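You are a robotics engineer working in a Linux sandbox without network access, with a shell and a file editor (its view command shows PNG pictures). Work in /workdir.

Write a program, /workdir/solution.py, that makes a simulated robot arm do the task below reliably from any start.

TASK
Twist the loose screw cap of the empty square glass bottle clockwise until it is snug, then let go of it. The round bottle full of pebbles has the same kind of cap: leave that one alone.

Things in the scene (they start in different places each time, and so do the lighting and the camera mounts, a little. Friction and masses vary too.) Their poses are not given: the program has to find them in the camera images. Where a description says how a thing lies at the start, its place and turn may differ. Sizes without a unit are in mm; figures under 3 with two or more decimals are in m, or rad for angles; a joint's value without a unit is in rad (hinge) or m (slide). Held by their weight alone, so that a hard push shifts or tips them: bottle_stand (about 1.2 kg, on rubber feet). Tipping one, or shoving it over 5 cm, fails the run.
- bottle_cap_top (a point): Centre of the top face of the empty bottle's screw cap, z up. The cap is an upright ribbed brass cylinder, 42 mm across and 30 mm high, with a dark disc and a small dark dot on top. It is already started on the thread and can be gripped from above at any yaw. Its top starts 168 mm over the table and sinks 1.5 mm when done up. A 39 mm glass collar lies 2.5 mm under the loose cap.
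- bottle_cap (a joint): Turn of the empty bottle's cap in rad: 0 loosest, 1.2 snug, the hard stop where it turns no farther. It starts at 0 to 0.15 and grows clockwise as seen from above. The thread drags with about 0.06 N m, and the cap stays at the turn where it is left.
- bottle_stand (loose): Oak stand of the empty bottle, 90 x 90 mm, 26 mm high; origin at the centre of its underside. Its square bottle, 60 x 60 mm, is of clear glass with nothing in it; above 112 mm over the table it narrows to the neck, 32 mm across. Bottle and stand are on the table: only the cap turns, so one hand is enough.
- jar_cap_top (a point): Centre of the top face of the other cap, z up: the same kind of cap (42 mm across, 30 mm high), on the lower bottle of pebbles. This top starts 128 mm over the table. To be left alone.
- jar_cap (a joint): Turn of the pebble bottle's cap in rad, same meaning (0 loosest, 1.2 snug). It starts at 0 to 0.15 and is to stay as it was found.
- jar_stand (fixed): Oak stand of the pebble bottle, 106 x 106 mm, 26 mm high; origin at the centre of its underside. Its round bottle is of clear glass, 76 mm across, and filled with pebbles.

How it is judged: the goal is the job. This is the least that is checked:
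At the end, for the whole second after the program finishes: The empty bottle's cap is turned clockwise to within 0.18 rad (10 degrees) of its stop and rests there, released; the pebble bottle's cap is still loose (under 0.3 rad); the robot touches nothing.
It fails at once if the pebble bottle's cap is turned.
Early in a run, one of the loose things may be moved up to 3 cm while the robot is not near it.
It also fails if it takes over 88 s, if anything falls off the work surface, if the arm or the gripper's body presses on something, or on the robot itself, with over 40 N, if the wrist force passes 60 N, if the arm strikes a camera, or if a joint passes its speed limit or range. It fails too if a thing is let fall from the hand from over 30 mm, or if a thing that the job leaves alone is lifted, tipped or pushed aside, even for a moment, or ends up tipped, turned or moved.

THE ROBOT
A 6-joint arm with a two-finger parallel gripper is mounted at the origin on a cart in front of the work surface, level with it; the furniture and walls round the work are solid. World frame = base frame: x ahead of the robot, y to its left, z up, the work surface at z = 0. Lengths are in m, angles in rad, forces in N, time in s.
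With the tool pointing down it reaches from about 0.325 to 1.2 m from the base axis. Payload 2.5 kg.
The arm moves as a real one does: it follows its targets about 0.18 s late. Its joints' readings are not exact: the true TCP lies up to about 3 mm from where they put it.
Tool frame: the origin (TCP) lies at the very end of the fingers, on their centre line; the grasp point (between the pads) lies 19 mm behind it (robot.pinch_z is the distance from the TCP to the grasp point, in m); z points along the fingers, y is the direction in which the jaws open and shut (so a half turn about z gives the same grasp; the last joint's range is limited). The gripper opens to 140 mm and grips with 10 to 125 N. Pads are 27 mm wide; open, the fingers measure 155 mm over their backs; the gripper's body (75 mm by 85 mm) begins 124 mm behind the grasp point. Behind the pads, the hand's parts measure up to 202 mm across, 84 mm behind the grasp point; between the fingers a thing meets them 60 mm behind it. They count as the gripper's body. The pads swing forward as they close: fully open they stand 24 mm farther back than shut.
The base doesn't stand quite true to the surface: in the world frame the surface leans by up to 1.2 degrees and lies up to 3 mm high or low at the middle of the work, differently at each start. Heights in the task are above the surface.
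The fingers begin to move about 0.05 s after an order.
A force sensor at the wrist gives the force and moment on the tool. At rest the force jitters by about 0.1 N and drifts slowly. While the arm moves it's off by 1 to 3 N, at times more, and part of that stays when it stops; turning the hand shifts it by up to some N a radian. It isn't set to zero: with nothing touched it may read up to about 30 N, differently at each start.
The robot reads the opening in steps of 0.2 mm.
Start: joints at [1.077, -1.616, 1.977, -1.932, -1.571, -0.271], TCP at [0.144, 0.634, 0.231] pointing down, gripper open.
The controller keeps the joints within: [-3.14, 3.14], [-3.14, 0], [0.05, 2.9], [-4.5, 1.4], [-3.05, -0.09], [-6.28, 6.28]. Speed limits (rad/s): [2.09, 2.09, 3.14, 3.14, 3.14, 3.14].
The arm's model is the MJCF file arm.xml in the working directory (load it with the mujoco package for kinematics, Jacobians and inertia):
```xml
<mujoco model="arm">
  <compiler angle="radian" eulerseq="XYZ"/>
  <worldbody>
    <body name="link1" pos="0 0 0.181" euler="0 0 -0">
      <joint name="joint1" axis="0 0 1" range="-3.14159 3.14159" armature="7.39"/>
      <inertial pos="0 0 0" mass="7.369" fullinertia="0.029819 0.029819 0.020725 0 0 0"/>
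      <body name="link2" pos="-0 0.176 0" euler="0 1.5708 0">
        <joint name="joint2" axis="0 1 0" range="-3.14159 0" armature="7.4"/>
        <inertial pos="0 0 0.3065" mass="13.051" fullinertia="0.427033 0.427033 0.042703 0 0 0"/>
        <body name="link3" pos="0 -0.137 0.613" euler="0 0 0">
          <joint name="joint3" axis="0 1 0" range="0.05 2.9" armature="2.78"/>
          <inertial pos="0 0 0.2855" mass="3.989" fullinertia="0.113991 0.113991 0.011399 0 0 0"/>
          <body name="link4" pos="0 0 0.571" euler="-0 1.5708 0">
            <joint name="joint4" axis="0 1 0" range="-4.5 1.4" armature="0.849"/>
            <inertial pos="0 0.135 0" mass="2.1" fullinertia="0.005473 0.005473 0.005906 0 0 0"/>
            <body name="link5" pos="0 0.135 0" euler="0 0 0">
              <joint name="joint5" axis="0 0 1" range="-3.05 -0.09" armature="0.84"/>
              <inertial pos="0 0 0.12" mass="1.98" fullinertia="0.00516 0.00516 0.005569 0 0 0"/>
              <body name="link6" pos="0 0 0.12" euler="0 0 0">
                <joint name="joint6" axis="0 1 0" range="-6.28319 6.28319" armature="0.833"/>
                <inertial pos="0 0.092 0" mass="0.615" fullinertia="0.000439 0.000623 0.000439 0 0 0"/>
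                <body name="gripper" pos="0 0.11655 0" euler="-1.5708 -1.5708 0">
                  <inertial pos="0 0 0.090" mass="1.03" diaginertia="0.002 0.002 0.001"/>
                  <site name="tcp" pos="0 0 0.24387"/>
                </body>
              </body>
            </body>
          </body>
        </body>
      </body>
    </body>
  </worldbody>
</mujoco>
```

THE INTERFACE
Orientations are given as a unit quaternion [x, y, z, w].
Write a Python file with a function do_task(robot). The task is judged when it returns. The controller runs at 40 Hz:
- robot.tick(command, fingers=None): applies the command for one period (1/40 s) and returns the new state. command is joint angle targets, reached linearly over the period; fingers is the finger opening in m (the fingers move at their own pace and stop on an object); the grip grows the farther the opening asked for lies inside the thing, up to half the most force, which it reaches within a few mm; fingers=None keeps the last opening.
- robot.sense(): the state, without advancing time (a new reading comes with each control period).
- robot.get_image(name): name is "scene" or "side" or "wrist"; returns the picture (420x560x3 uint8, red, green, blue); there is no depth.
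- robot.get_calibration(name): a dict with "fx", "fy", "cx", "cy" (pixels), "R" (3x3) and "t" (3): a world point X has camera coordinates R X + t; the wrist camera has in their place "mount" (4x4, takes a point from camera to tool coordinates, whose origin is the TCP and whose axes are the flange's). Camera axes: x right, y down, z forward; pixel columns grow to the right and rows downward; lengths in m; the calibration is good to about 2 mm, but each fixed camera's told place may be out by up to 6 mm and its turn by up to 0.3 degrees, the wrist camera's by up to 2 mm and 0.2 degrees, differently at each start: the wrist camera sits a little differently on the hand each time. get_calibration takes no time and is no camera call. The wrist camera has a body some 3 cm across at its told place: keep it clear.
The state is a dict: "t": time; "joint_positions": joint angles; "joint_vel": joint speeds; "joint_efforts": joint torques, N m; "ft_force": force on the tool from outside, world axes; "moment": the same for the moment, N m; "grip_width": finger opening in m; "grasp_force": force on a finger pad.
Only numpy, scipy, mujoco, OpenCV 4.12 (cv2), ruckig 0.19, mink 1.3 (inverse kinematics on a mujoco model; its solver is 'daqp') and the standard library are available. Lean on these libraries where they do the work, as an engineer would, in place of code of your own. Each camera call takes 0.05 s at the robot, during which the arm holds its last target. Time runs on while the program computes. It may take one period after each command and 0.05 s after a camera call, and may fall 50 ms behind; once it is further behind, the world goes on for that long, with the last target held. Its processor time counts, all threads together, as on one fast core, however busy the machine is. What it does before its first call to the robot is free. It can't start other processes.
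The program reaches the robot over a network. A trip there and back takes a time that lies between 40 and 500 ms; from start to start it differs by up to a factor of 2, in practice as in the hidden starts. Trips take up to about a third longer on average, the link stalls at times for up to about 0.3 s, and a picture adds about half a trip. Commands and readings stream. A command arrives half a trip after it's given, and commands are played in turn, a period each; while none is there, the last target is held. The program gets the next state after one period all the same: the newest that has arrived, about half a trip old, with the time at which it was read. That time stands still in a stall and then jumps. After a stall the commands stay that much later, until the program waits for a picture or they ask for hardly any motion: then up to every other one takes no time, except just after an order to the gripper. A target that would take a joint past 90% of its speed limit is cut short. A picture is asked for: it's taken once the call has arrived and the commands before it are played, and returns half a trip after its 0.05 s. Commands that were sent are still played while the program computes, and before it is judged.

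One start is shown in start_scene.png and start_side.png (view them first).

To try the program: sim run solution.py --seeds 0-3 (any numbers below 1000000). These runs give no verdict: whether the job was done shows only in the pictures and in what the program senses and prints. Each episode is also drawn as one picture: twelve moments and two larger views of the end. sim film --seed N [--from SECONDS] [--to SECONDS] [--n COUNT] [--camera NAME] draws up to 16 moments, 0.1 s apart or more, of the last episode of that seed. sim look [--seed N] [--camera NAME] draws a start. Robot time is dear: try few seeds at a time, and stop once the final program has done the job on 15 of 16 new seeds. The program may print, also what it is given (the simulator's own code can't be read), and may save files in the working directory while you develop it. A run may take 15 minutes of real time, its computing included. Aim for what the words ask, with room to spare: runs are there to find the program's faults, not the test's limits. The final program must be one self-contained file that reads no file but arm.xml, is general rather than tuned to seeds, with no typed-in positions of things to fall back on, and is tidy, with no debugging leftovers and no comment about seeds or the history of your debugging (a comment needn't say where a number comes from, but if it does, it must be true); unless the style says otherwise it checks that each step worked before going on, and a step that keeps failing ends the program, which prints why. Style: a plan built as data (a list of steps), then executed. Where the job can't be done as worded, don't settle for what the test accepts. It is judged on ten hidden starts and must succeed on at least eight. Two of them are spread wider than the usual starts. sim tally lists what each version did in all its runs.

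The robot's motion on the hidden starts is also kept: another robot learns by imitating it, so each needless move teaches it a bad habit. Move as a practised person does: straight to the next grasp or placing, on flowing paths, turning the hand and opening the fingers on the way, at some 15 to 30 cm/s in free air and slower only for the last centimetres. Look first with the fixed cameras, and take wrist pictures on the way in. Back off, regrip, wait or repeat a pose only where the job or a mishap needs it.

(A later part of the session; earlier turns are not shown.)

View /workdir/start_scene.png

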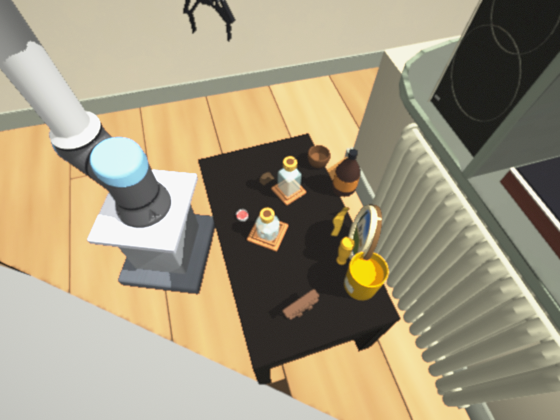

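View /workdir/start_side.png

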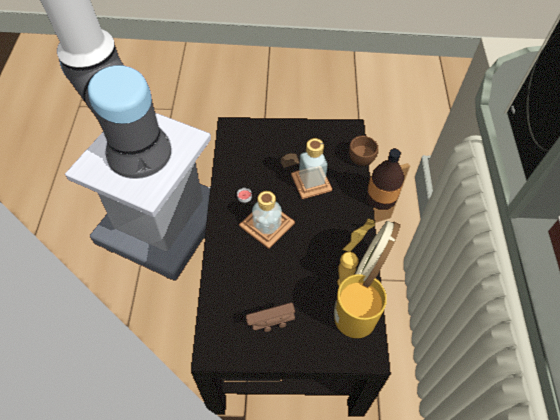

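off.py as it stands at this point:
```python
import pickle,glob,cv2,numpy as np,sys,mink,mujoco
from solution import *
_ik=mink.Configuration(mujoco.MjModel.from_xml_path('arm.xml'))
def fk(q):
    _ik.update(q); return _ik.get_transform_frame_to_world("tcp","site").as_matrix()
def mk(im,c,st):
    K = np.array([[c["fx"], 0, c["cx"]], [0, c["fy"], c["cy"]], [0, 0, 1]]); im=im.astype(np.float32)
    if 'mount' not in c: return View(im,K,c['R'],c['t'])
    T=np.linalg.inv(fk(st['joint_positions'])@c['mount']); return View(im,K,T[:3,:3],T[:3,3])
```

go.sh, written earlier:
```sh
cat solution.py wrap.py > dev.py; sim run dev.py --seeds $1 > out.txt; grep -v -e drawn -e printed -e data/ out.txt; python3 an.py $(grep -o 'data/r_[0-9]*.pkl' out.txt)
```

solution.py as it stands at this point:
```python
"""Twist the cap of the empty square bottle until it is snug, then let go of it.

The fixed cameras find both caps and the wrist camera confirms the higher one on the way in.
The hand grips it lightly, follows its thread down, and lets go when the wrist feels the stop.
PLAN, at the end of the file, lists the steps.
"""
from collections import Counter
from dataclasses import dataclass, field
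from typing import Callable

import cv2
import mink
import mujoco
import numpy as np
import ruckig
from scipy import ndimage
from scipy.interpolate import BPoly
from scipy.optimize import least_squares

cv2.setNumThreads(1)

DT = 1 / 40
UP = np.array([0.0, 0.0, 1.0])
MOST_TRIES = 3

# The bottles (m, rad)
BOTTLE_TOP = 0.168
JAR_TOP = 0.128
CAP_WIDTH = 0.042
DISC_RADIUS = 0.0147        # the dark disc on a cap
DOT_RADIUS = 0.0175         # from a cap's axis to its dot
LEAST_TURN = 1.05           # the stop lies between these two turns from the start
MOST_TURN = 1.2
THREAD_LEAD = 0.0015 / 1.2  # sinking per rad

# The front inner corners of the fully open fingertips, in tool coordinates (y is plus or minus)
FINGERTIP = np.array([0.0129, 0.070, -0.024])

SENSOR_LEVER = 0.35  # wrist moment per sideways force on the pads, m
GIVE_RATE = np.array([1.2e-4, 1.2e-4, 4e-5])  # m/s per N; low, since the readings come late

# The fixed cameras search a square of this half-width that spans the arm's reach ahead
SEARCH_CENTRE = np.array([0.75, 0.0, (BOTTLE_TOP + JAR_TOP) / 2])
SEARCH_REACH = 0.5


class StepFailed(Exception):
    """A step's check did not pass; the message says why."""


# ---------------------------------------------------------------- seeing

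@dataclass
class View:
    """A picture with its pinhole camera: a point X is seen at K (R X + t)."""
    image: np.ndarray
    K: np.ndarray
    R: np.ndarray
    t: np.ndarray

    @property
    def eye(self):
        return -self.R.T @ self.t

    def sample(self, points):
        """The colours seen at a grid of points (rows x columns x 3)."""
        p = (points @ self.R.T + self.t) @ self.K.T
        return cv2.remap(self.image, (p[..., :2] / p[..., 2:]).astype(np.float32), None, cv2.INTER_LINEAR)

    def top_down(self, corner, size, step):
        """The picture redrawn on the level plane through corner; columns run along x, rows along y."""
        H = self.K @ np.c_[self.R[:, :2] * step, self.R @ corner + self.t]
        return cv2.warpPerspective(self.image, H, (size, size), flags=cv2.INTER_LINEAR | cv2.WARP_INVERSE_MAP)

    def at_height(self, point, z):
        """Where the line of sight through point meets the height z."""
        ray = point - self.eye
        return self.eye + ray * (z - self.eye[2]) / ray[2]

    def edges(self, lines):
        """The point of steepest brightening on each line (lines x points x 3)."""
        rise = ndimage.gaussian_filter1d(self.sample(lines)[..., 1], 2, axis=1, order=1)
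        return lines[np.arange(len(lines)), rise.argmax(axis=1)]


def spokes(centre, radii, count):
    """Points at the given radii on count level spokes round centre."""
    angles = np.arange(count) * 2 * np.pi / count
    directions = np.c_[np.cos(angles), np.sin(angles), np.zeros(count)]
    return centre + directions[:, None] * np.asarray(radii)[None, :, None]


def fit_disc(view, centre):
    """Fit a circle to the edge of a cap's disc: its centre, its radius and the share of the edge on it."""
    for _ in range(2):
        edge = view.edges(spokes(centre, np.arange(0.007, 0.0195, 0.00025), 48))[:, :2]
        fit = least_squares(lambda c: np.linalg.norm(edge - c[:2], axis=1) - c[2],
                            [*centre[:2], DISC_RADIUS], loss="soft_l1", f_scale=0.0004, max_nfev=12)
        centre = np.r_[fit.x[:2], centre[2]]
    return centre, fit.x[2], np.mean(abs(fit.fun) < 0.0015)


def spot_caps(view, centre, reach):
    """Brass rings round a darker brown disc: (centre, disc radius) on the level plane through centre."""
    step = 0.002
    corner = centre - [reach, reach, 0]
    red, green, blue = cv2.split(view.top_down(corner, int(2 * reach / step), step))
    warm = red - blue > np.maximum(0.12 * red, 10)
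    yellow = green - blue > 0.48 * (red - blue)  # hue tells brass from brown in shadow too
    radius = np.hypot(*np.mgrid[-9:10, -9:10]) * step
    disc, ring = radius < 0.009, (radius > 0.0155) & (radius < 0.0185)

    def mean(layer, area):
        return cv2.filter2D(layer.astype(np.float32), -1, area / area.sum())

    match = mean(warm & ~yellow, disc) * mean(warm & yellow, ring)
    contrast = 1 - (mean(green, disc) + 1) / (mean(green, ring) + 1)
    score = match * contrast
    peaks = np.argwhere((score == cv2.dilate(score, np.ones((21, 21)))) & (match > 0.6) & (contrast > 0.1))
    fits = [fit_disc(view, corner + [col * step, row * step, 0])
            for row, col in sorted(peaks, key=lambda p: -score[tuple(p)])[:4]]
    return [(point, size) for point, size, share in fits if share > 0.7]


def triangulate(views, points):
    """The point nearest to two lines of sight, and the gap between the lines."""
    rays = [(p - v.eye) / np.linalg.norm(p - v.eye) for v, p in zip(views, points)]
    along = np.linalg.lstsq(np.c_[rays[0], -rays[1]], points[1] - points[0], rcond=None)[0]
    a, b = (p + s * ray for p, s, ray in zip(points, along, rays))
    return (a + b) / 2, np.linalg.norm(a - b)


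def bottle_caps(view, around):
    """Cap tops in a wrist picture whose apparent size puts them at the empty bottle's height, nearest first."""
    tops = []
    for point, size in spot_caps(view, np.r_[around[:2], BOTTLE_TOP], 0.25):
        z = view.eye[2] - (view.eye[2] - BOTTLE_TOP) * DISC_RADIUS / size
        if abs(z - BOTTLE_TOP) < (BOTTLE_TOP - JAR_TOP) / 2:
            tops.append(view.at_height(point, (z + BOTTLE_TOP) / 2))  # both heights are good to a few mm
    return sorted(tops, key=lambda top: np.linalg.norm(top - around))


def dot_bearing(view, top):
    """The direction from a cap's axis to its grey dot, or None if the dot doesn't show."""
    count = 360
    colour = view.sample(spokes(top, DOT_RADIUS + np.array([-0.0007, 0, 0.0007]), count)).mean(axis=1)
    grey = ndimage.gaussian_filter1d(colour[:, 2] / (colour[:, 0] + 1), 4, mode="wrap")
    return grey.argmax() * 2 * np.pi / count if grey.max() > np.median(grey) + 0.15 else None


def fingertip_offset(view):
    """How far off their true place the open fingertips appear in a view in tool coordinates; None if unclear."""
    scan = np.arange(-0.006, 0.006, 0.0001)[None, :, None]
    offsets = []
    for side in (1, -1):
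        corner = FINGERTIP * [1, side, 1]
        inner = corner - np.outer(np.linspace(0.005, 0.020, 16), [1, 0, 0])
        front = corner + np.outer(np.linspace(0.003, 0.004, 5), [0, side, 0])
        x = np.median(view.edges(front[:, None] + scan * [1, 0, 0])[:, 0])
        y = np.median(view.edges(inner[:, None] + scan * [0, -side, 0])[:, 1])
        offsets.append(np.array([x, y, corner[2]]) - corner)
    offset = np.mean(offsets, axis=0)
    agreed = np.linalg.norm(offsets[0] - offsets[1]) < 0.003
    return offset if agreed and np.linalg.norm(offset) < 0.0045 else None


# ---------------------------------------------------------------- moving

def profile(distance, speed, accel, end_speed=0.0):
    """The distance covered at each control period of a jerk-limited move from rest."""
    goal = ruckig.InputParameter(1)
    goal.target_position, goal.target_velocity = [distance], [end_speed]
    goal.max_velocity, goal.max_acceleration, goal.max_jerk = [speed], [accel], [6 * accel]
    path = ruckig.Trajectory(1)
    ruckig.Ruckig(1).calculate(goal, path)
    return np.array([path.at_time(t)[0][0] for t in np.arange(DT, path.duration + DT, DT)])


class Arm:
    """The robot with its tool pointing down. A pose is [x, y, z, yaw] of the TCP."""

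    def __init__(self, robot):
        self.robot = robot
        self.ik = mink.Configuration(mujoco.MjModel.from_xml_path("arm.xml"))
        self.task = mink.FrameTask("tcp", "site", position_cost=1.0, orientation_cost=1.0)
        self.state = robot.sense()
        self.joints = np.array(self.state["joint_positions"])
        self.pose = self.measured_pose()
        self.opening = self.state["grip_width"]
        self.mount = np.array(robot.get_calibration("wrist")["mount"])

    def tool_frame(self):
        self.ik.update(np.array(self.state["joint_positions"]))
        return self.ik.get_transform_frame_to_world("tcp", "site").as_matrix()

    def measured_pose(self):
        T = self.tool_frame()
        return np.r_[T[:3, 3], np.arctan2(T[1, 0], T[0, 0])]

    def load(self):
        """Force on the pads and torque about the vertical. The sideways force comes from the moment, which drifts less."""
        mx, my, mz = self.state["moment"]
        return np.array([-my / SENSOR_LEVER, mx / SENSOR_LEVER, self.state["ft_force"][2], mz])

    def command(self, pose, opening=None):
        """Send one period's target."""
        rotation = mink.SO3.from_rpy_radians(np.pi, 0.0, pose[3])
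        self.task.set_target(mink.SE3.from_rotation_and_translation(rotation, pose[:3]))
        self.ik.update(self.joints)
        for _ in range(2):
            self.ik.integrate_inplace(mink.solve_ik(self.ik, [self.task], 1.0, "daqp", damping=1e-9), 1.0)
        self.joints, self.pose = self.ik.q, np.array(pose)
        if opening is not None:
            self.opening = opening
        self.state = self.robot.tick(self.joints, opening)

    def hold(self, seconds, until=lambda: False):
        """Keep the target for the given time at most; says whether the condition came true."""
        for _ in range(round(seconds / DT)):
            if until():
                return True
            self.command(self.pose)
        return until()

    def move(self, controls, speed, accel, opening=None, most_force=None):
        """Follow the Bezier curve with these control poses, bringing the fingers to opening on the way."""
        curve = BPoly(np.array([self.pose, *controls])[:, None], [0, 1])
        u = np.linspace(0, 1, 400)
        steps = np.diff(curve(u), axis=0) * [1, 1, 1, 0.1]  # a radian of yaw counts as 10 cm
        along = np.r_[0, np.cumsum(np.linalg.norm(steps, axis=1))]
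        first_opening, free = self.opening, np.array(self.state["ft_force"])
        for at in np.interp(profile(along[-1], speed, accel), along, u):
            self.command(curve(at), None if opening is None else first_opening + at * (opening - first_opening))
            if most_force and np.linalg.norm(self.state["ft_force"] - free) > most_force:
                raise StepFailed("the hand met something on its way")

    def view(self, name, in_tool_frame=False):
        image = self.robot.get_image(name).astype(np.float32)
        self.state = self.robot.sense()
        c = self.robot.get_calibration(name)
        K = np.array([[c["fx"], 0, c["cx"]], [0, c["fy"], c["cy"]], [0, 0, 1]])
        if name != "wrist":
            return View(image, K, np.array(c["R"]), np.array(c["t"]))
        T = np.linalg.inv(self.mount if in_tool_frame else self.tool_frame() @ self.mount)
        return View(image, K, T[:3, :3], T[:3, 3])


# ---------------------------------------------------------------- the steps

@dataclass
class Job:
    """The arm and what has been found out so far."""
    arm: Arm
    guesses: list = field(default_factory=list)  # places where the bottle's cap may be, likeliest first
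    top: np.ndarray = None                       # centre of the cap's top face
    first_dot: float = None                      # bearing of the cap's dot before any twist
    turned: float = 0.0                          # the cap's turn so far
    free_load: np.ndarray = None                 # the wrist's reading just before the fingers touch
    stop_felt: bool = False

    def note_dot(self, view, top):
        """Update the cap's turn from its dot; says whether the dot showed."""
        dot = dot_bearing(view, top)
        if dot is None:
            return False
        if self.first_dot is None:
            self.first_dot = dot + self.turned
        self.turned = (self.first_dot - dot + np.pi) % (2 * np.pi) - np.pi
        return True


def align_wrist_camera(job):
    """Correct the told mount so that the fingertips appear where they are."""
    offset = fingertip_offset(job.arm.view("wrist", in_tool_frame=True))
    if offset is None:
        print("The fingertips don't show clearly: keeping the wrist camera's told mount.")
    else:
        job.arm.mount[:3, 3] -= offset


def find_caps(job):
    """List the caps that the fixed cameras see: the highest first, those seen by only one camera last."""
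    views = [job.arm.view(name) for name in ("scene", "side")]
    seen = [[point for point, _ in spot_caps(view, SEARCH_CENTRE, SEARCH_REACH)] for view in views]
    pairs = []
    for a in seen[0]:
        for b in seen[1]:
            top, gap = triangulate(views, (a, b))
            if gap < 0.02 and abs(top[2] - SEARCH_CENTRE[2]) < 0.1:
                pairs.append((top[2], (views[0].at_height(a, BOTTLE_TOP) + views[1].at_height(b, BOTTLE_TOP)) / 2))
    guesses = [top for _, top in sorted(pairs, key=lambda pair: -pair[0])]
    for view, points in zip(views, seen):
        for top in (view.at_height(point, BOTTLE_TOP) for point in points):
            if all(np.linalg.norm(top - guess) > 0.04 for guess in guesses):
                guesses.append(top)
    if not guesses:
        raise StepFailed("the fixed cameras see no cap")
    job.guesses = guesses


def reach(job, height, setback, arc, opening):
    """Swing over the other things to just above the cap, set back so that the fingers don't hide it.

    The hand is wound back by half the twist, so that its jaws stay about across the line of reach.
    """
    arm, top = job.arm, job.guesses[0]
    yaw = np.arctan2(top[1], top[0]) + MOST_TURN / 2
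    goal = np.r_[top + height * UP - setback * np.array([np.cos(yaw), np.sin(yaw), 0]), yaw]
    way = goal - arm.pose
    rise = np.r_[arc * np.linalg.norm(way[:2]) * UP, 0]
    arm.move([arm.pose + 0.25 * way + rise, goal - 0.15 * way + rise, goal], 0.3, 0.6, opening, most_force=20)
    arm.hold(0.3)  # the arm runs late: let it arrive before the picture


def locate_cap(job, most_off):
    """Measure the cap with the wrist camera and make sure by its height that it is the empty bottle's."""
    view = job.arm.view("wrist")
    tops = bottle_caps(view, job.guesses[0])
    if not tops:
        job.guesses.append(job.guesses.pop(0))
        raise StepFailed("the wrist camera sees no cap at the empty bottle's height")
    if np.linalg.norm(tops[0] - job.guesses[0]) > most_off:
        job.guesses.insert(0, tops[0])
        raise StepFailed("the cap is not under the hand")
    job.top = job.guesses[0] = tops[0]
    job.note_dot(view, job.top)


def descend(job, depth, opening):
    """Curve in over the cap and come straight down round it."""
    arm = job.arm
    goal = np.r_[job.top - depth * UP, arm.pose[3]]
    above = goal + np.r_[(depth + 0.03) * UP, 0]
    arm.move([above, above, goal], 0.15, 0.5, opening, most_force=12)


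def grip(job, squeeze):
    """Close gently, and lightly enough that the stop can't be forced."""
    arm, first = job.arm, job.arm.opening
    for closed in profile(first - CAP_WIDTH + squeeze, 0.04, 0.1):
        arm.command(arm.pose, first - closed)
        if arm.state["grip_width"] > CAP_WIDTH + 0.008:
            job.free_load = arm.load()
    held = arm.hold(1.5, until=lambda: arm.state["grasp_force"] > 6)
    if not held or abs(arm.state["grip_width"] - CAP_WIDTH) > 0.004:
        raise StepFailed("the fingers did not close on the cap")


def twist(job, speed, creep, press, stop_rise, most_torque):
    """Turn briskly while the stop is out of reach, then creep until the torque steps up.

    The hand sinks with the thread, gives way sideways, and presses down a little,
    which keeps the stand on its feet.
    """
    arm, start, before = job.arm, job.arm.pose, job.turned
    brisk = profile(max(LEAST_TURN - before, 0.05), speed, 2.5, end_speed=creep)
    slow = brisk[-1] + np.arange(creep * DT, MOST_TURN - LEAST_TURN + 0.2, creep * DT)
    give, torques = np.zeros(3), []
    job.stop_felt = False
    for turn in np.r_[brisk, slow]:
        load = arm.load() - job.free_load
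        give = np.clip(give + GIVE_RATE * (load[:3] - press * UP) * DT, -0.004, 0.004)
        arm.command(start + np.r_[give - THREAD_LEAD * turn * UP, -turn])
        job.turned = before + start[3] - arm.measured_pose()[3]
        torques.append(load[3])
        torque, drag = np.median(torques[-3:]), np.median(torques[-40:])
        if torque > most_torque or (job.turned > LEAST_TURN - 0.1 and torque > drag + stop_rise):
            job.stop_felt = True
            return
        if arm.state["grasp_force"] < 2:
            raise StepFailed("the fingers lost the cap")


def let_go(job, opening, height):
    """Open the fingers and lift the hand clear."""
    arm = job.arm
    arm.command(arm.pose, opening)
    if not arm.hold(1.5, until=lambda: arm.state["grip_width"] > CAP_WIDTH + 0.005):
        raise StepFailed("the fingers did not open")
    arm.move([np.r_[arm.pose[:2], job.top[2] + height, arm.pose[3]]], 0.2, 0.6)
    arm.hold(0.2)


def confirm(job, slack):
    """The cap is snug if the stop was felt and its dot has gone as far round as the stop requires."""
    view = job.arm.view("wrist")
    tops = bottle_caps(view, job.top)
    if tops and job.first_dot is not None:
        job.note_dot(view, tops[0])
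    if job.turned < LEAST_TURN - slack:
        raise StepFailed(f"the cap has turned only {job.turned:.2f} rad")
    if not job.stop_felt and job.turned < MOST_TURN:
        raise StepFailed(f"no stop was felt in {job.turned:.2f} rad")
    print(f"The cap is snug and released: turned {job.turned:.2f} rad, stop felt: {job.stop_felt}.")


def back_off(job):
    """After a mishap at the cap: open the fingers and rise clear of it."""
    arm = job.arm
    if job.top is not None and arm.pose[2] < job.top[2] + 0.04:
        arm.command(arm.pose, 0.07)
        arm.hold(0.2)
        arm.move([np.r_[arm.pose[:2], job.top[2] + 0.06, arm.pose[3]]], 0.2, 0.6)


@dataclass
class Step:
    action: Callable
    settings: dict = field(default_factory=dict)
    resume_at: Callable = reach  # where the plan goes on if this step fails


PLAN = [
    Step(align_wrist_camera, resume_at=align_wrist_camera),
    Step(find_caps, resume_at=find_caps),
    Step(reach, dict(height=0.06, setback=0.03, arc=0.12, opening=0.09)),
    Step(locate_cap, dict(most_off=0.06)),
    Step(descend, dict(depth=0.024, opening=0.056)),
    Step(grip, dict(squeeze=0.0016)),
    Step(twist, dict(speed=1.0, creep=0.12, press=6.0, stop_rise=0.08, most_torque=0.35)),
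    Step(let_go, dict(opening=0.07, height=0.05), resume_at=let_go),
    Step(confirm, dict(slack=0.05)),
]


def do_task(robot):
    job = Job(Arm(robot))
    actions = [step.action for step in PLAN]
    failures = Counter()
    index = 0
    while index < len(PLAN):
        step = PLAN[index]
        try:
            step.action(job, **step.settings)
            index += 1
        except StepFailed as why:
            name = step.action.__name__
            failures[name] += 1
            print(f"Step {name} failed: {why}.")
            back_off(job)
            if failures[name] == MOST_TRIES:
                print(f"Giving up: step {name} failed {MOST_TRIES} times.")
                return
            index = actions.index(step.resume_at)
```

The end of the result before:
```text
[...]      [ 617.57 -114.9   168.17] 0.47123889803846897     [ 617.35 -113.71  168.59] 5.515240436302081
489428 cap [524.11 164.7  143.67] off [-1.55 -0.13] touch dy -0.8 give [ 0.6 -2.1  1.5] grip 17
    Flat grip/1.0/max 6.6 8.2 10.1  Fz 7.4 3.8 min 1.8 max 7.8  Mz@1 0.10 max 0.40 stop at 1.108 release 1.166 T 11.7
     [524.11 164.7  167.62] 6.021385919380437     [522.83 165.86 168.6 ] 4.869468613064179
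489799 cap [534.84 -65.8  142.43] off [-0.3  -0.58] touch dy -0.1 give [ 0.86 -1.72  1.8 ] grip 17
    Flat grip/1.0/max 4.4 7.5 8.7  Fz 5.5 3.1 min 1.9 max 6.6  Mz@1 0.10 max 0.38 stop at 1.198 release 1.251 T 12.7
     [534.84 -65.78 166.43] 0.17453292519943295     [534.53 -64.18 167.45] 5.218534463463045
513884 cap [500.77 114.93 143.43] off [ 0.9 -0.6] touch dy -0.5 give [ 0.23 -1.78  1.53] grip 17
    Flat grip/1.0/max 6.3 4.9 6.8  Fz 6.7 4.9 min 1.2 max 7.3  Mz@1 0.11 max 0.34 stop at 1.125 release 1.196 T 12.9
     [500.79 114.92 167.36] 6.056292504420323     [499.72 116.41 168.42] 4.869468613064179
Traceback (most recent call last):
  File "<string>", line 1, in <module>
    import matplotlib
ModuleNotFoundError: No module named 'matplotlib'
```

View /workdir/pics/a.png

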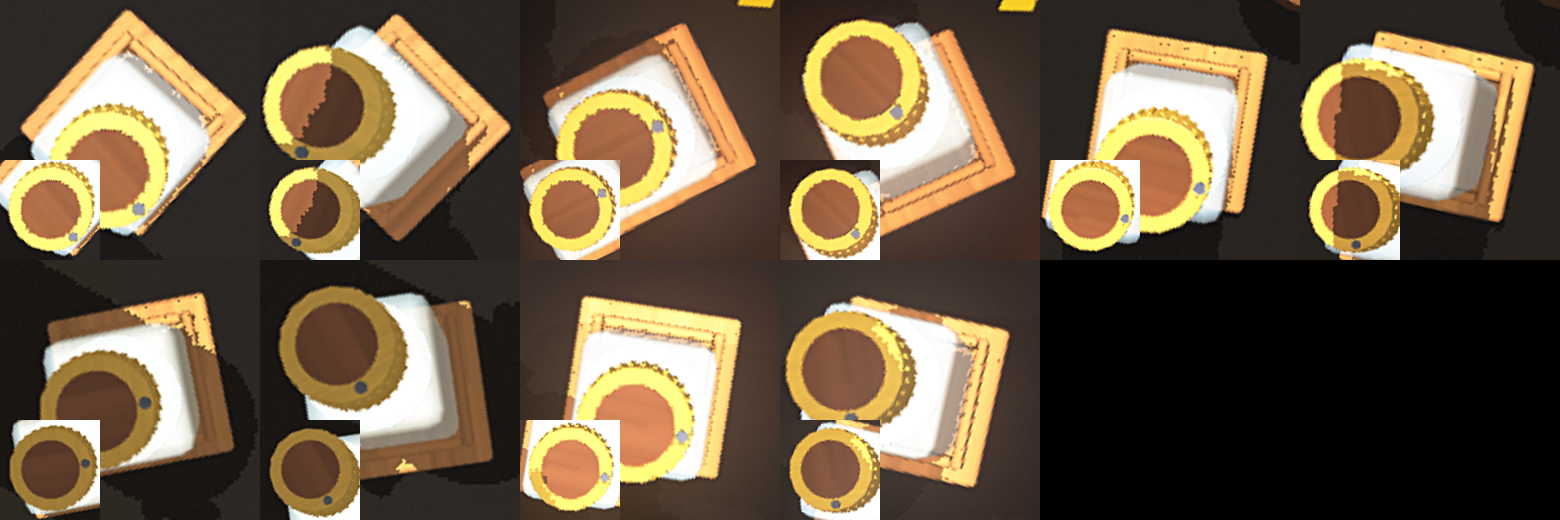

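```bash
cd /workdir; python3 - <<'E'
s=open('solution.py').read()
s=s.replace('''FINGERTIP = np.array([0.0129, 0.070, -0.024])
''','''FINGERTIP = np.array([0.0129, 0.070, -0.024])
# The wrist camera's steady aiming error at the cap's distance, once aligned on the fingertips (tool coordinates)
AIM_ERROR = np.array([-0.0013, 0.0007, 0.0])
''').replace("job.arm.mount[:3, 3] -= offset","job.arm.mount[:3, 3] -= offset + AIM_ERROR")
open('solution.py','w').write(s)
E
sed -i "s/-=off$/-=off+AIM_ERROR/" an.py; bash go.sh 5-10
```

View /workdir/pics/a.png

```text
seed 5: ran (14.38 s, 0.12 s of it while the program computed)
  peaks (forces smoothed over 0.04 s; joint_speed as a share of its limit): {'wrist_N': 5.09, 'joint_speed': 0.37}
    The cap is snug and released: turned 1.13 rad, stop felt: True.
    program ended at 12.9417
seed 6: ran (14.79 s, 0.12 s of it while the program computed)
  peaks (forces smoothed over 0.04 s; joint_speed as a share of its limit): {'wrist_N': 5.41, 'joint_speed': 0.32}
    The cap is snug and released: turned 1.24 rad, stop felt: True.
    program ended at 13.3417
seed 7: ran (15.83 s, 0.13 s of it while the program computed)
  peaks (forces smoothed over 0.04 s; joint_speed as a share of its limit): {'wrist_N': 5.04, 'joint_speed': 0.36}
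    The cap is snug and released: turned 1.19 rad, stop felt: True.
    program ended at 14.3167
seed 8: ran (15.2 s, 0.12 s of it while the program computed)
  peaks (forces smoothed over 0.04 s; joint_speed as a share of its limit): {'wrist_N': 5.86, 'joint_speed': 0.32}
    The cap is snug and released: turned 1.20 rad, stop felt: True.
    program ended at 13.7083
seed 9: ran (13.77 s, 0.15 s of it while the program computed)
  peaks (forces smoothed over 0.04 s; joint_speed as a share of its limit): {'wrist_N': 5.26, 'joint_speed': 0.45}
    The cap is snug and released: turned 1.17 rad, stop felt: True.
    program ended at 12.3583
seed 10: ran (14.77 s, 0.14 s of it while the program computed)
  peaks (forces smoothed over 0.04 s; joint_speed as a share of its limit): {'wrist_N': 4.76, 'joint_speed': 0.32}
    The cap is snug and released: turned 1.12 rad, stop felt: True.
    program ended at 13.2583
6 run
574049 cap [ 550.54 -169.29  141.39] off [ 1.5  -0.05] touch dy -0.1 give [-0.28 -0.31  1.63] grip 17
    Flat grip/1.0/max 3.0 1.9 3.3  Fz 4.4 3.1 min 2.4 max 4.8  Mz@1 -0.36 max 0.05 stop at 1.057 release 1.128 T 12.5
     [ 550.54 -169.31  165.23] 5.759586531581287     [ 551.   -169.14  166.99] 4.625122517784973
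574236 cap [513.13 114.45 145.99] off [-0.6   0.05] touch dy 0.1 give [-0.56 -0.22  1.9 ] grip 17
    Flat grip/1.0/max 2.1 2.1 2.2  Fz 3.1 3.6 min 2.5 max 5.5  Mz@1 -0.18 max 0.18 stop at 1.189 release 1.255 T 12.7
     [513.11 114.42 169.71] 6.213372137099814     [513.1  115.03 170.7 ] 4.97418836818384
574474 cap [491.74  24.23 146.09] off [-0.3  -1.02] touch dy 0.1 give [ 0.22 -0.88  1.77] grip 17
    Flat grip/1.0/max 2.7 3.4 3.6  Fz 4.3 3.9 min 2.8 max 5.3  Mz@1 0.00 max 0.25 stop at 1.137 release 1.210 T 13.7
     [491.77  24.23 170.15] 0.10471975511965977     [491.56  25.04 170.22] 5.201081170943102
576316 cap [479.98 187.18 144.77] off [-0.65 -1.05] touch dy -0.0 give [-0.42 -0.15  1.88] grip 16
    Flat grip/1.0/max 2.8 2.1 3.1  Fz 3.7 2.4 min 1.7 max 5.4  Mz@1 0.05 max 0.39 stop at 1.148 release 1.218 T 13.1
     [479.99 187.18 168.76] 0.5061454830783556     [479.71 187.65 168.75] 5.585053606381854
597070 cap [ 440.32 -157.92  142.48] off [-0.3   0.35] touch dy 0.1 give [-0.61  0.22  1.79] grip 17
    Flat grip/1.0/max 2.8 4.7 4.7  Fz 4.2 2.7 min 0.9 max 5.3  Mz@1 0.09 max 0.48 stop at 1.140 release 1.187 T 12.0
     [ 440.35 -157.9   166.49] 0.6108652381980153     [ 440.49 -157.63  168.12] 5.7246799465414
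596948 cap [516.78 104.63 143.42] off [-0.95 -1.95] touch dy 0.2 give [-0.28 -0.47  1.67] grip 18
    Flat grip/1.0/max 1.6 2.4 2.5  Fz 3.0 4.0 min 2.4 max 5.0  Mz@1 -0.43 max 0.06 stop at 1.070 release 1.141 T 12.6
     [516.82 104.7  167.61] 5.8468529941810035     [516.57 105.44 169.4 ] 4.729842272904633
```

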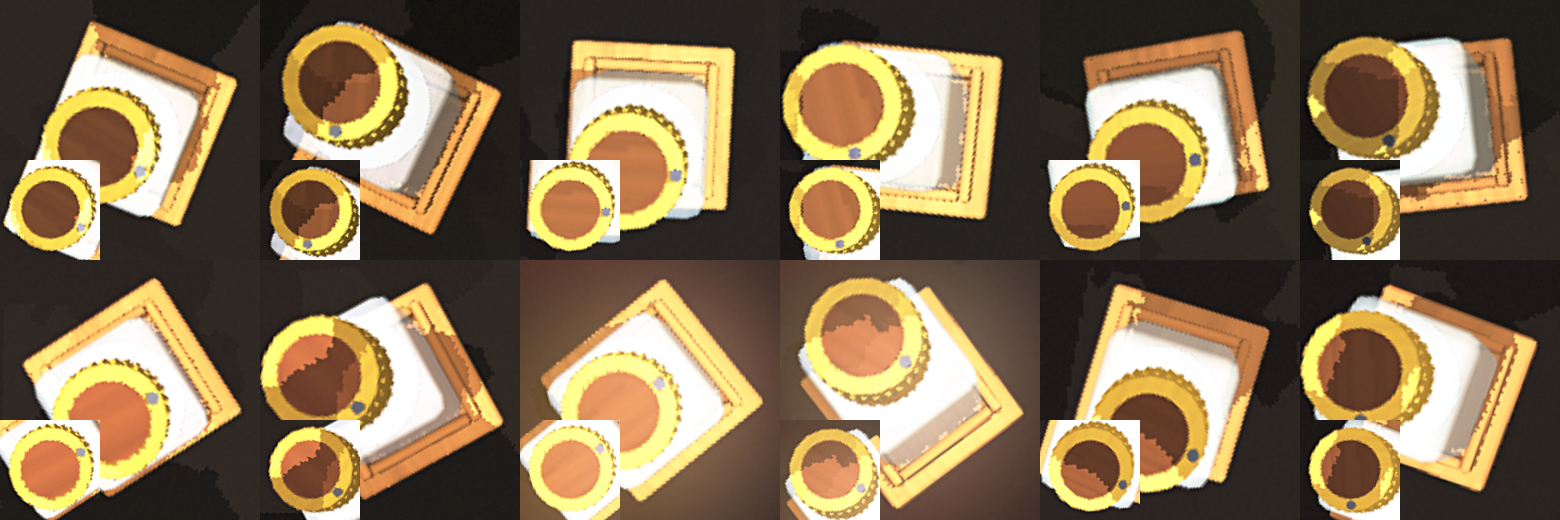

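```bash
cd /workdir; cat > p6.py <<'E'
from off import *
im=np.full((900,1500,3),255,np.uint8)
for y in np.arange(-.6,.61,.1): cv2.line(im,(0,int(450-y*700)),(1500,int(450-y*700)),(220,220,220))
for x in np.arange(0,1.31,.1): cv2.line(im,(int(50+x*1100),0),(int(50+x*1100),900),(220,220,220))
rng=np.random.default_rng(1)
for f in sorted(glob.glob('data/r_*'))[4:]:
    log,pics=pickle.load(open(f,'rb'))
    w=np.array([l[2]['grip_width'] for l in log]);M=np.array([l[2]['moment'] for l in log]);i=np.argmax(w<.05);M=M-M[i-1]
    P=[fk(l[2]['joint_positions']) for l in log];yaw=np.array([np.arctan2(p[1,0],p[0,0]) for p in P]);t=yaw[i]-yaw
    cv2.polylines(im,[np.c_[50+t[i:]*1100,450-M[i:,2]*700].astype(np.int32)],False,rng.integers(0,200,3).tolist(),1,cv2.LINE_AA)
cv2.imwrite('pics/b.png',im)
E
python3 p6.py
```

View /workdir/pics/b.png

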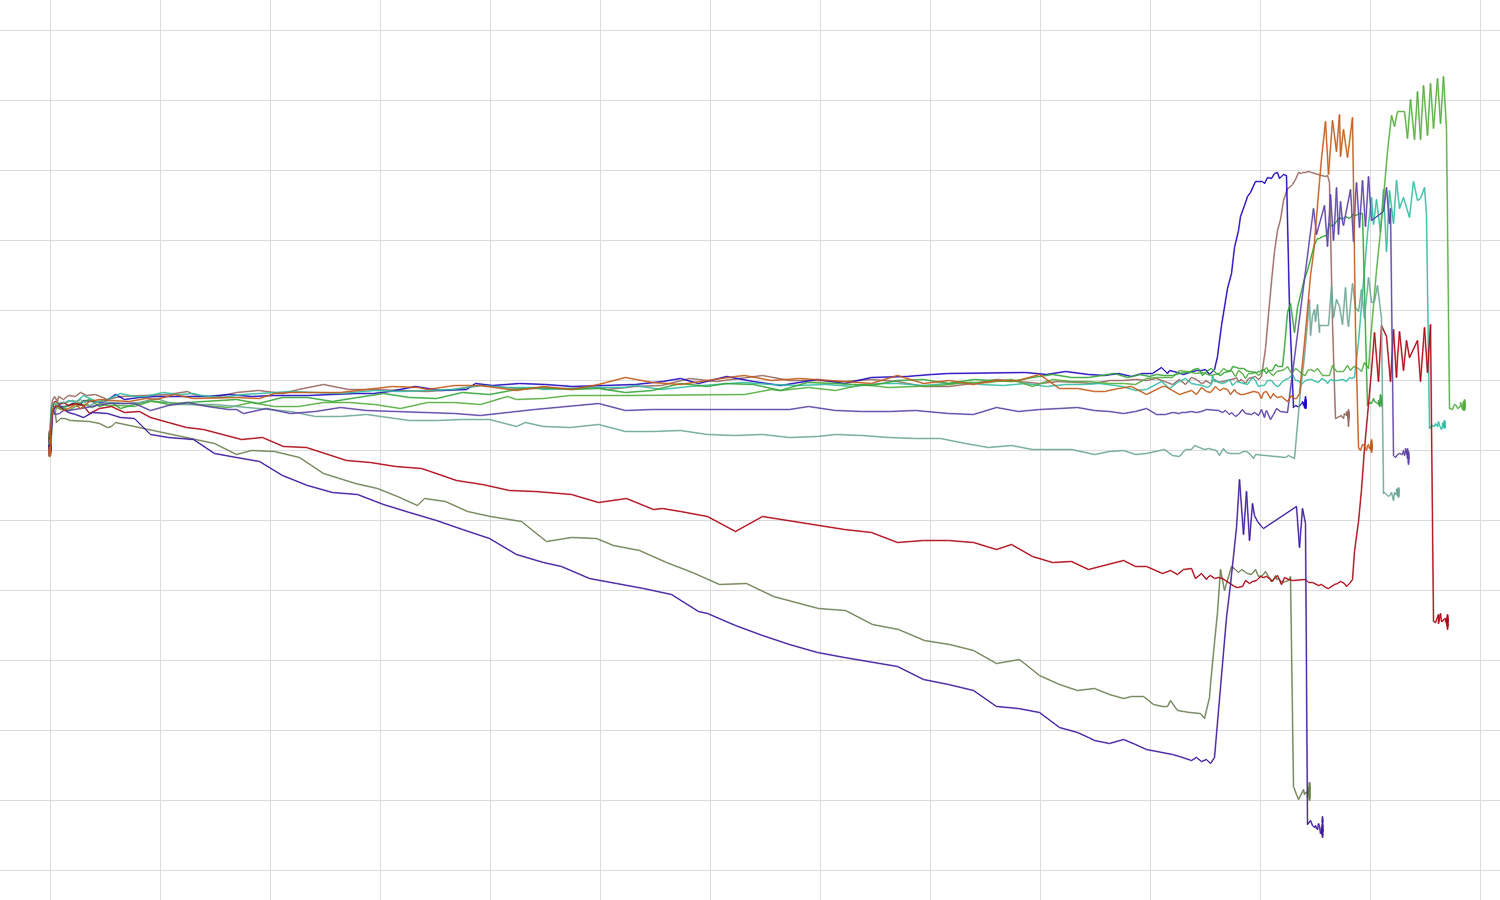

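```bash
cd /workdir; python3 - <<'E'
s=open('solution.py').read()
a=s.index('def twist(');b=s.index('def let_go')
s=s[:a]+'''class TorqueStep:
    """The rise in torque over the last bit of turn. The reading drifts as the hand turns, but the stop is abrupt."""
    SPAN = 0.04

    def __init__(self):
        self.turns, self.torques, self.rises = [0.01], [THREAD_DRAG], [0.0, 0.0]

    def update(self, turn, torque):
        self.rises.append(torque - np.interp(turn - self.SPAN, self.turns, self.torques))
        if turn > self.turns[-1]:
            self.turns.append(turn)
            self.torques.append(torque)
        return min(self.rises[-2:])


def twist(job, speed, creep, press, stop_rise):
    """Turn briskly while the stop is out of reach, then creep until the torque steps up.

    The hand sinks with the thread, gives way sideways, and presses down a little,
    which keeps the stand on its feet.
    """
    arm, start, before = job.arm, job.arm.pose, job.turned
    brisk = profile(max(LEAST_TURN - before, 0.01), speed, 2.5, end_speed=creep)
    slow = brisk[-1] + np.arange(creep * DT, MOST_TURN - LEAST_TURN + 0.2, creep * DT)
    give, rise = np.zeros(3), TorqueStep()
    job.stop_felt = False
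    for target in np.r_[brisk, slow]:
        arm.command(start + np.r_[give - THREAD_LEAD * target * UP, -target])
        turn, load = start[3] - arm.measured_pose()[3], arm.load() - job.free_load
        give = np.clip(give + GIVE_RATE * (load[:3] - press * UP) * DT, -0.004, 0.004)
        job.turned = before + turn
        if rise.update(turn, load[3]) > stop_rise:
            job.stop_felt = True
            return
        if arm.state["grasp_force"] < 2:
            raise StepFailed("the fingers lost the cap")
        if np.linalg.norm(load[:3]) > 25:
            raise StepFailed("the hand met something while turning")


'''+s[b:]
s=s.replace("creep=0.12, press=6.0, stop_rise=0.08, most_torque=0.35","creep=0.1, press=6.0, stop_rise=0.1")
s=s.replace("# sinking per rad\n","# sinking per rad\nTHREAD_DRAG = 0.06          # N m\n")
open('solution.py','w').write(s)
E
cat > p7.py <<'E'
from off import *
np.set_printoptions(precision=1,suppress=True,linewidth=220)
for f in sys.argv[1:]:
    log,pics=pickle.load(open(f,'rb'))
    w=np.array([l[2]['grip_width'] for l in log]);M=np.array([l[2]['moment'] for l in log]);i=np.argmax(w<.05);M=M-M[i-1]
    G=np.array([l[2]['grasp_force'] for l in log]);e=np.where(G>3)[0][-1]
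    P=[fk(l[2]['joint_positions']) for l in log];yaw=np.array([np.arctan2(p[1,0],p[0,0]) for p in P]);t=yaw[i]-yaw
    d=TorqueStep(); r=np.array([d.update(t[k],M[k,2]) for k in range(i,e)]); k=np.argmax(r>.1)
    vs=[mk(*p[1:4]) for p in pics[1:3]]; S=[[p for p,_ in spot_caps(v,SEARCH_CENTRE,SEARCH_REACH)] for v in vs]
    T=[triangulate(vs,(a,b))+((vs[0].at_height(a,.168)+vs[1].at_height(b,.168))/2,) for a in S[0] for b in S[1]]; T=sorted([x for x in T if x[1]<.02 and abs(x[0][2]-.148)<.1],key=lambda x:-x[0][2])
    print(f[-10:-4],'trig %.3f noise %.3f peak %.2f'%(t[i+k],r[t[i:e]<t[i+k]-.025].max(),r.max()),[len(x) for x in S],'z',np.array([x[0][2] for x in T])*1e3,'gap',np.array([x[1] for x in T])*1e3,'err',(P[i][:2,3]-T[0][2][:2])*1e3)
E
python3 p7.py $(ls data/r_*|tail -12)
```

```text
392921 trig 1.209 noise 0.010 peak 0.24 [2, 2] z [170.6 131.5] gap [2.4 2.4] err [-1.5  0.7]
489428 trig 1.113 noise 0.022 peak 0.29 [2, 2] z [146.2  93.3] gap [1.5 0.2] err [  0.6 -10.5]
489499 trig 1.074 noise 0.009 peak 0.27 [2, 2] z [180.4 133. ] gap [2.5 1.5] err [ 3.7 -9.7]
489799 trig 1.201 noise 0.013 peak 0.23 [2, 2] z [147.7 104.4] gap [0.4 1.4] err [-1.9  1.4]
491889 trig 1.206 noise 0.014 peak 0.36 [2, 2] z [170.6 131.5] gap [2.4 2.4] err [-1.7  1.1]
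513884 trig 1.143 noise 0.009 peak 0.19 [2, 2] z [161.7 113.5] gap [3.7 2.5] err [ 5.7 -4. ]
574049 trig 1.064 noise -0.002 peak 0.20 [2, 2] z [185.  147.8] gap [1.4 2.8] err [2.3 0.7]
574236 trig 1.195 noise 0.009 peak 0.35 [2, 2] z [144.6 108.9] gap [1.1 2.6] err [-1.7 -6.9]
574474 trig 1.143 noise 0.009 peak 0.20 [2, 2] z [175.1 143.8] gap [0.4 0.3] err [ 4.5 -4.8]
576316 trig 1.151 noise 0.007 peak 0.26 [2, 2] z [194.2 153. ] gap [2.4 5.7] err [-2.1  5.2]
596948 trig 1.073 noise 0.002 peak 0.35 [3, 2] z [194.6 147.7] gap [2.4 1.5] err [  1.9 -11.7]
597070 trig 1.146 noise 0.012 peak 0.35 [2, 2] z [171.  137.9] gap [2.2 2.8] err [ 5.5 -5.8]
```

```bash
cd /workdir; python3 - <<'E'
s=open('solution.py').read()
a=s.index('def back_off(');b=s.index('@dataclass\nclass Step:')
s=s[:a]+'''def back_off(job):
    """After a mishap at the cap, open the fingers and rise clear of it."""
    if job.top is not None and job.arm.pose[2] < job.top[2] + 0.04:
        let_go(job, opening=0.07, height=0.06)


# ---------------------------------------------------------------- the plan

'''+s[b:]
s=s[:s.index('def do_task')]+'''def execute(plan, job):
    actions = [step.action for step in plan]
    failures = Counter()
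    index = 0
    while index < len(plan):
        step = plan[index]
        try:
            step.action(job, **step.settings)
            index += 1
        except StepFailed as why:
            name = step.action.__name__
            failures[name] += 1
            print(f"Step {name} failed: {why}.")
            back_off(job)
            if failures[name] == MOST_TRIES:
                raise StepFailed(f"step {name} failed {MOST_TRIES} times") from why
            index = actions.index(step.resume_at)


def do_task(robot):
    try:
        execute(PLAN, Job(Arm(robot)))
    except StepFailed as why:
        print(f"Giving up: {why}.")
'''
s=s.replace("Step(let_go, dict(opening=0.07, height=0.05), resume_at=let_go)","Step(let_go, dict(opening=0.07, height=0.05))").replace("Step(align_wrist_camera, resume_at=align_wrist_camera)","Step(align_wrist_camera)")
s=s.replace('''"""Force on the pads and torque about the vertical. The sideways force comes from the moment, which drifts less."""''','''"""Force on the pads and torque about the vertical; the sideways force is read from the steadier moment."""''')
open('solution.py','w').write(s)
E
cat solution.py > f1.py; cat >> f1.py <<'E'
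def swap(job): job.guesses.reverse()
PLAN.insert(2,Step(swap))
_u=TorqueStep.update; _n=[0]
def upd(s,t,q):
    if t>.2 and not _n[0]: _n[0]=1; return 1
    return _u(s,t,q)
TorqueStep.update=upd
E
cat solution.py > f2.py; cat >> f2.py <<'E'
def shift(job): job.guesses[0]=job.guesses[0]+[0.0,-0.04,0]+[.015,0,0]
PLAN.insert(2,Step(shift))
E
cat wrap.py >> f1.py; cat wrap.py >> f2.py; sim run f1.py --seeds 11; sim run f2.py --seeds 12
cat > p8.py <<'E'
from off import *
for f in sorted(glob.glob('data/r_*'))[4:]:
    log,pics=pickle.load(open(f,'rb'));F=np.array([l[2]['ft_force'] for l in log]);k=pics[3][4];w=np.array([l[2]['grip_width'] for l in log]);i=np.argmax(w<.05)
    print('%.1f %.1f'%(np.linalg.norm(F[:k]-F[0],axis=1).max(),np.linalg.norm(F[k:i]-F[k],axis=1).max()),end=' | ')
E
python3 p8.py
```

```text
seed 11: ran (22.32 s, 0.17 s of it while the program computed)
  peaks (forces smoothed over 0.04 s; joint_speed as a share of its limit): {'wrist_N': 5.6, 'joint_speed': 0.44}
  printed:
    Step locate_cap failed: the wrist camera sees no cap at the empty bottle's height.
    Step confirm failed: the cap has turned only 0.52 rad.
    The cap is snug and released: turned 1.15 rad, stop felt: True.
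    program ended at 20.8667
    data/r_1799213719914.pkl
seed 11 drawn, picture: /workdir/pics/film_20_11.png
1 run
seed 12: ran (13.99 s, 0.11 s of it while the program computed)
  peaks (forces smoothed over 0.04 s; joint_speed as a share of its limit): {'wrist_N': 5.75, 'joint_speed': 0.35}
  printed:
    The cap is snug and released: turned 1.10 rad, stop felt: True.
    program ended at 12.5833
    data/r_1799213744180.pkl
seed 12 drawn, picture: /workdir/pics/film_21_12.png
1 run
2.0 1.3 | 2.9 1.6 | 2.1 1.5 | 2.3 1.3 | 2.6 1.5 | 2.9 1.2 | 2.0 1.5 | 2.4 1.3 | 1.8 1.4 | 1.8 1.3 | 2.5 1.7 | 2.3 2.0 | 2.5 2.1 |
```

```bash
cd /workdir; bash go.sh 100-107; python3 p7.py $(grep -o 'data/r_[0-9]*.pkl' out.txt); grep drawn out.txt|head -1
```

View /workdir/pics/a.png

```text
seed 100: ran (15.8 s, 0.12 s of it while the program computed)
  peaks (forces smoothed over 0.04 s; joint_speed as a share of its limit): {'wrist_N': 5.56, 'joint_speed': 0.36}
    The cap is snug and released: turned 1.22 rad, stop felt: True.
    program ended at 14.325
seed 101: ran (16.05 s, 0.12 s of it while the program computed)
  peaks (forces smoothed over 0.04 s; joint_speed as a share of its limit): {'wrist_N': 6.32, 'joint_speed': 0.35}
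    The cap is snug and released: turned 1.26 rad, stop felt: True.
    program ended at 14.575
seed 102: ran (16.32 s, 0.12 s of it while the program computed)
  peaks (forces smoothed over 0.04 s; joint_speed as a share of its limit): {'wrist_N': 5.99, 'joint_speed': 0.32}
    The cap is snug and released: turned 1.22 rad, stop felt: True.
    program ended at 14.7917
seed 103: ran (14.91 s, 0.11 s of it while the program computed)
  peaks (forces smoothed over 0.04 s; joint_speed as a share of its limit): {'wrist_N': 5.22, 'joint_speed': 0.45}
    The cap is snug and released: turned 1.15 rad, stop felt: True.
    program ended at 13.5
seed 104: ran (13.42 s, 0.13 s of it while the program computed)
  peaks (forces smoothed over 0.04 s; joint_speed as a share of its limit): {'wrist_N': 7.0, 'joint_speed': 0.32}
    The cap is snug and released: turned 1.12 rad, stop felt: True.
    program ended at 11.9833
seed 105: ran (14.01 s, 0.12 s of it while the program computed)
  peaks (forces smoothed over 0.04 s; joint_speed as a share of its limit): {'wrist_N': 4.91, 'joint_speed': 0.32}
    The cap is snug and released: turned 1.20 rad, stop felt: True.
    program ended at 12.475
seed 106: ran (17.06 s, 0.11 s of it while the program computed)
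  peaks (forces smoothed over 0.04 s; joint_speed as a share of its limit): {'wrist_N': 5.59, 'joint_speed': 0.34}
    The cap is snug and released: turned 1.26 rad, stop felt: True.
    program ended at 15.5667
seed 107: ran (14.89 s, 0.12 s of it while the program computed)
  peaks (forces smoothed over 0.04 s; joint_speed as a share of its limit): {'wrist_N': 5.54, 'joint_speed': 0.33}
    The cap is snug and released: turned 1.12 rad, stop felt: True.
    program ended at 13.425
8 run
783379 cap [456.53  65.43 143.42] off [-1.25 -0.6 ] touch dy 0.2 give [-0.51 -0.15  1.91] grip 17
    Flat grip/1.0/max 2.2 2.0 2.4  Fz 3.7 3.1 min 2.0 max 5.6  Mz@1 0.10 max 0.43 stop at 1.188 release 1.239 T 13.6
     [456.53  65.43 167.37] 5.969026041820607     [456.68  65.85 168.54] 4.747295565424577
780340 cap [566.55 -98.21 143.89] off [-1.25 -0.32] touch dy -0.1 give [0.07 0.01 1.87] grip 17
    Flat grip/1.0/max 0.7 1.6 1.7  Fz 2.1 1.9 min 1.3 max 6.0  Mz@1 0.76 max 1.23 stop at 1.097 release 1.237 T 13.9
     [566.59 -98.21 167.94] 0.22689280275926285     [566.65 -97.34 168.76] 5.253441048502932
780739 cap [562.14  59.32 141.96] off [ 1.5  -0.72] touch dy -0.0 give [ 0.32 -1.18  1.86] grip 17
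    Flat grip/1.0/max 2.4 4.8 4.8  Fz 3.8 4.2 min 2.9 max 5.6  Mz@1 0.08 max 0.37 stop at 1.168 release 1.241 T 14.1
     [562.15  59.32 165.63] 5.794493116621174     [562.07  60.45 167.63] 4.572762640225144
780369 cap [ 474.7  -253.45  141.29] off [-0.95  0.4 ] touch dy -0.1 give [-0.33  0.12  1.82] grip 17
    Flat grip/1.0/max 0.9 1.2 1.6  Fz 2.2 3.1 min 1.8 max 5.5  Mz@1 0.05 max 0.37 stop at 1.141 release 1.181 T 13.1
     [ 474.72 -253.44  165.36] 6.230825429619756     [ 475.11 -253.9   166.87] 5.078908123303498
799521 cap [508.33 174.87 144.56] off [-0.95 -0.95] touch dy -0.1 give [-0.18 -0.76  1.62] grip 17
    Flat grip/1.0/max 4.5 0.9 4.9  Fz 5.2 3.2 min 2.3 max 5.5  Mz@1 0.16 max 0.45 stop at 1.083 release 1.131 T 11.4
     [508.35 174.88 168.53] 5.986479334340551     [508.09 175.59 169.21] 4.869468613064179
801915 cap [500.34 202.11 145.12] off [0.3  1.23] touch dy 0.3 give [-0.47 -0.1   1.83] grip 17
    Flat grip/1.0/max 1.4 1.9 1.9  Fz 2.6 3.9 min 2.1 max 5.1  Mz@1 0.21 max 0.58 stop at 1.163 release 1.211 T 12.0
     [500.34 202.12 169.12] 0.3665191429188092     [500.31 202.62 169.29] 5.445427266222308
803348 cap [ 613.53 -166.34  143.92] off [-0.3  -0.43] touch dy 0.3 give [-0.22 -0.16  1.98] grip 17
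    Flat grip/1.0/max 1.2 0.2 1.2  Fz 2.7 2.9 min 2.5 max 5.9  Mz@1 0.05 max 0.30 stop at 1.199 release 1.258 T 14.9
     [ 613.52 -166.36  167.92] 0.4537856055185257     [ 613.72 -166.15  168.5 ] 5.480333851262194
804116 cap [555.6   19.45 141.56] off [ 0.3  -0.18] touch dy -0.1 give [-0.4   0.28  1.78] grip 17
    Flat grip/1.0/max 0.8 2.8 2.8  Fz 1.8 3.3 min 1.2 max 5.4  Mz@1 -0.04 max 0.28 stop at 1.083 release 1.139 T 12.8
     [555.61  19.48 165.56] 0.15707963267948966     [555.69  19.95 166.45] 5.323254218582705
783379 trig 1.191 noise 0.015 peak 0.29 [2, 2] z [208.8 153. ] gap [6.1 6. ] err [0.9 1.1]
780340 trig 1.175 noise 0.052 peak 0.26 [2, 2] z [167.6 130.4] gap [6.6 6.5] err [1.3 0.8]
780739 trig 1.174 noise 0.011 peak 0.23 [2, 2] z [165.2 115.6] gap [11.4 10.8] err [2.6 4.4]
780369 trig 1.146 noise 0.009 peak 0.29 [2, 2] z [214.7 163.4] gap [12.3 16.1] err [ 6.6 -0.6]
799521 trig 1.089 noise 0.010 peak 0.23 [2, 2] z [192.8 155.2] gap [5.1 3.7] err [ 4.3 -1. ]
801915 trig 1.170 noise 0.028 peak 0.29 [2, 2] z [150.6 102.2] gap [8.4 5.2] err [ 2.4 -0.9]
803348 trig 1.204 noise 0.012 peak 0.22 [2, 2] z [166.8 126.1] gap [4.6 6. ] err [ 1. -0.]
804116 trig 1.089 noise 0.014 peak 0.27 [2, 2] z [188.6 146.6] gap [1.5 1.2] err [0.3 4.6]
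seed 100 drawn, picture: /workdir/pics/film_29_100.png
```

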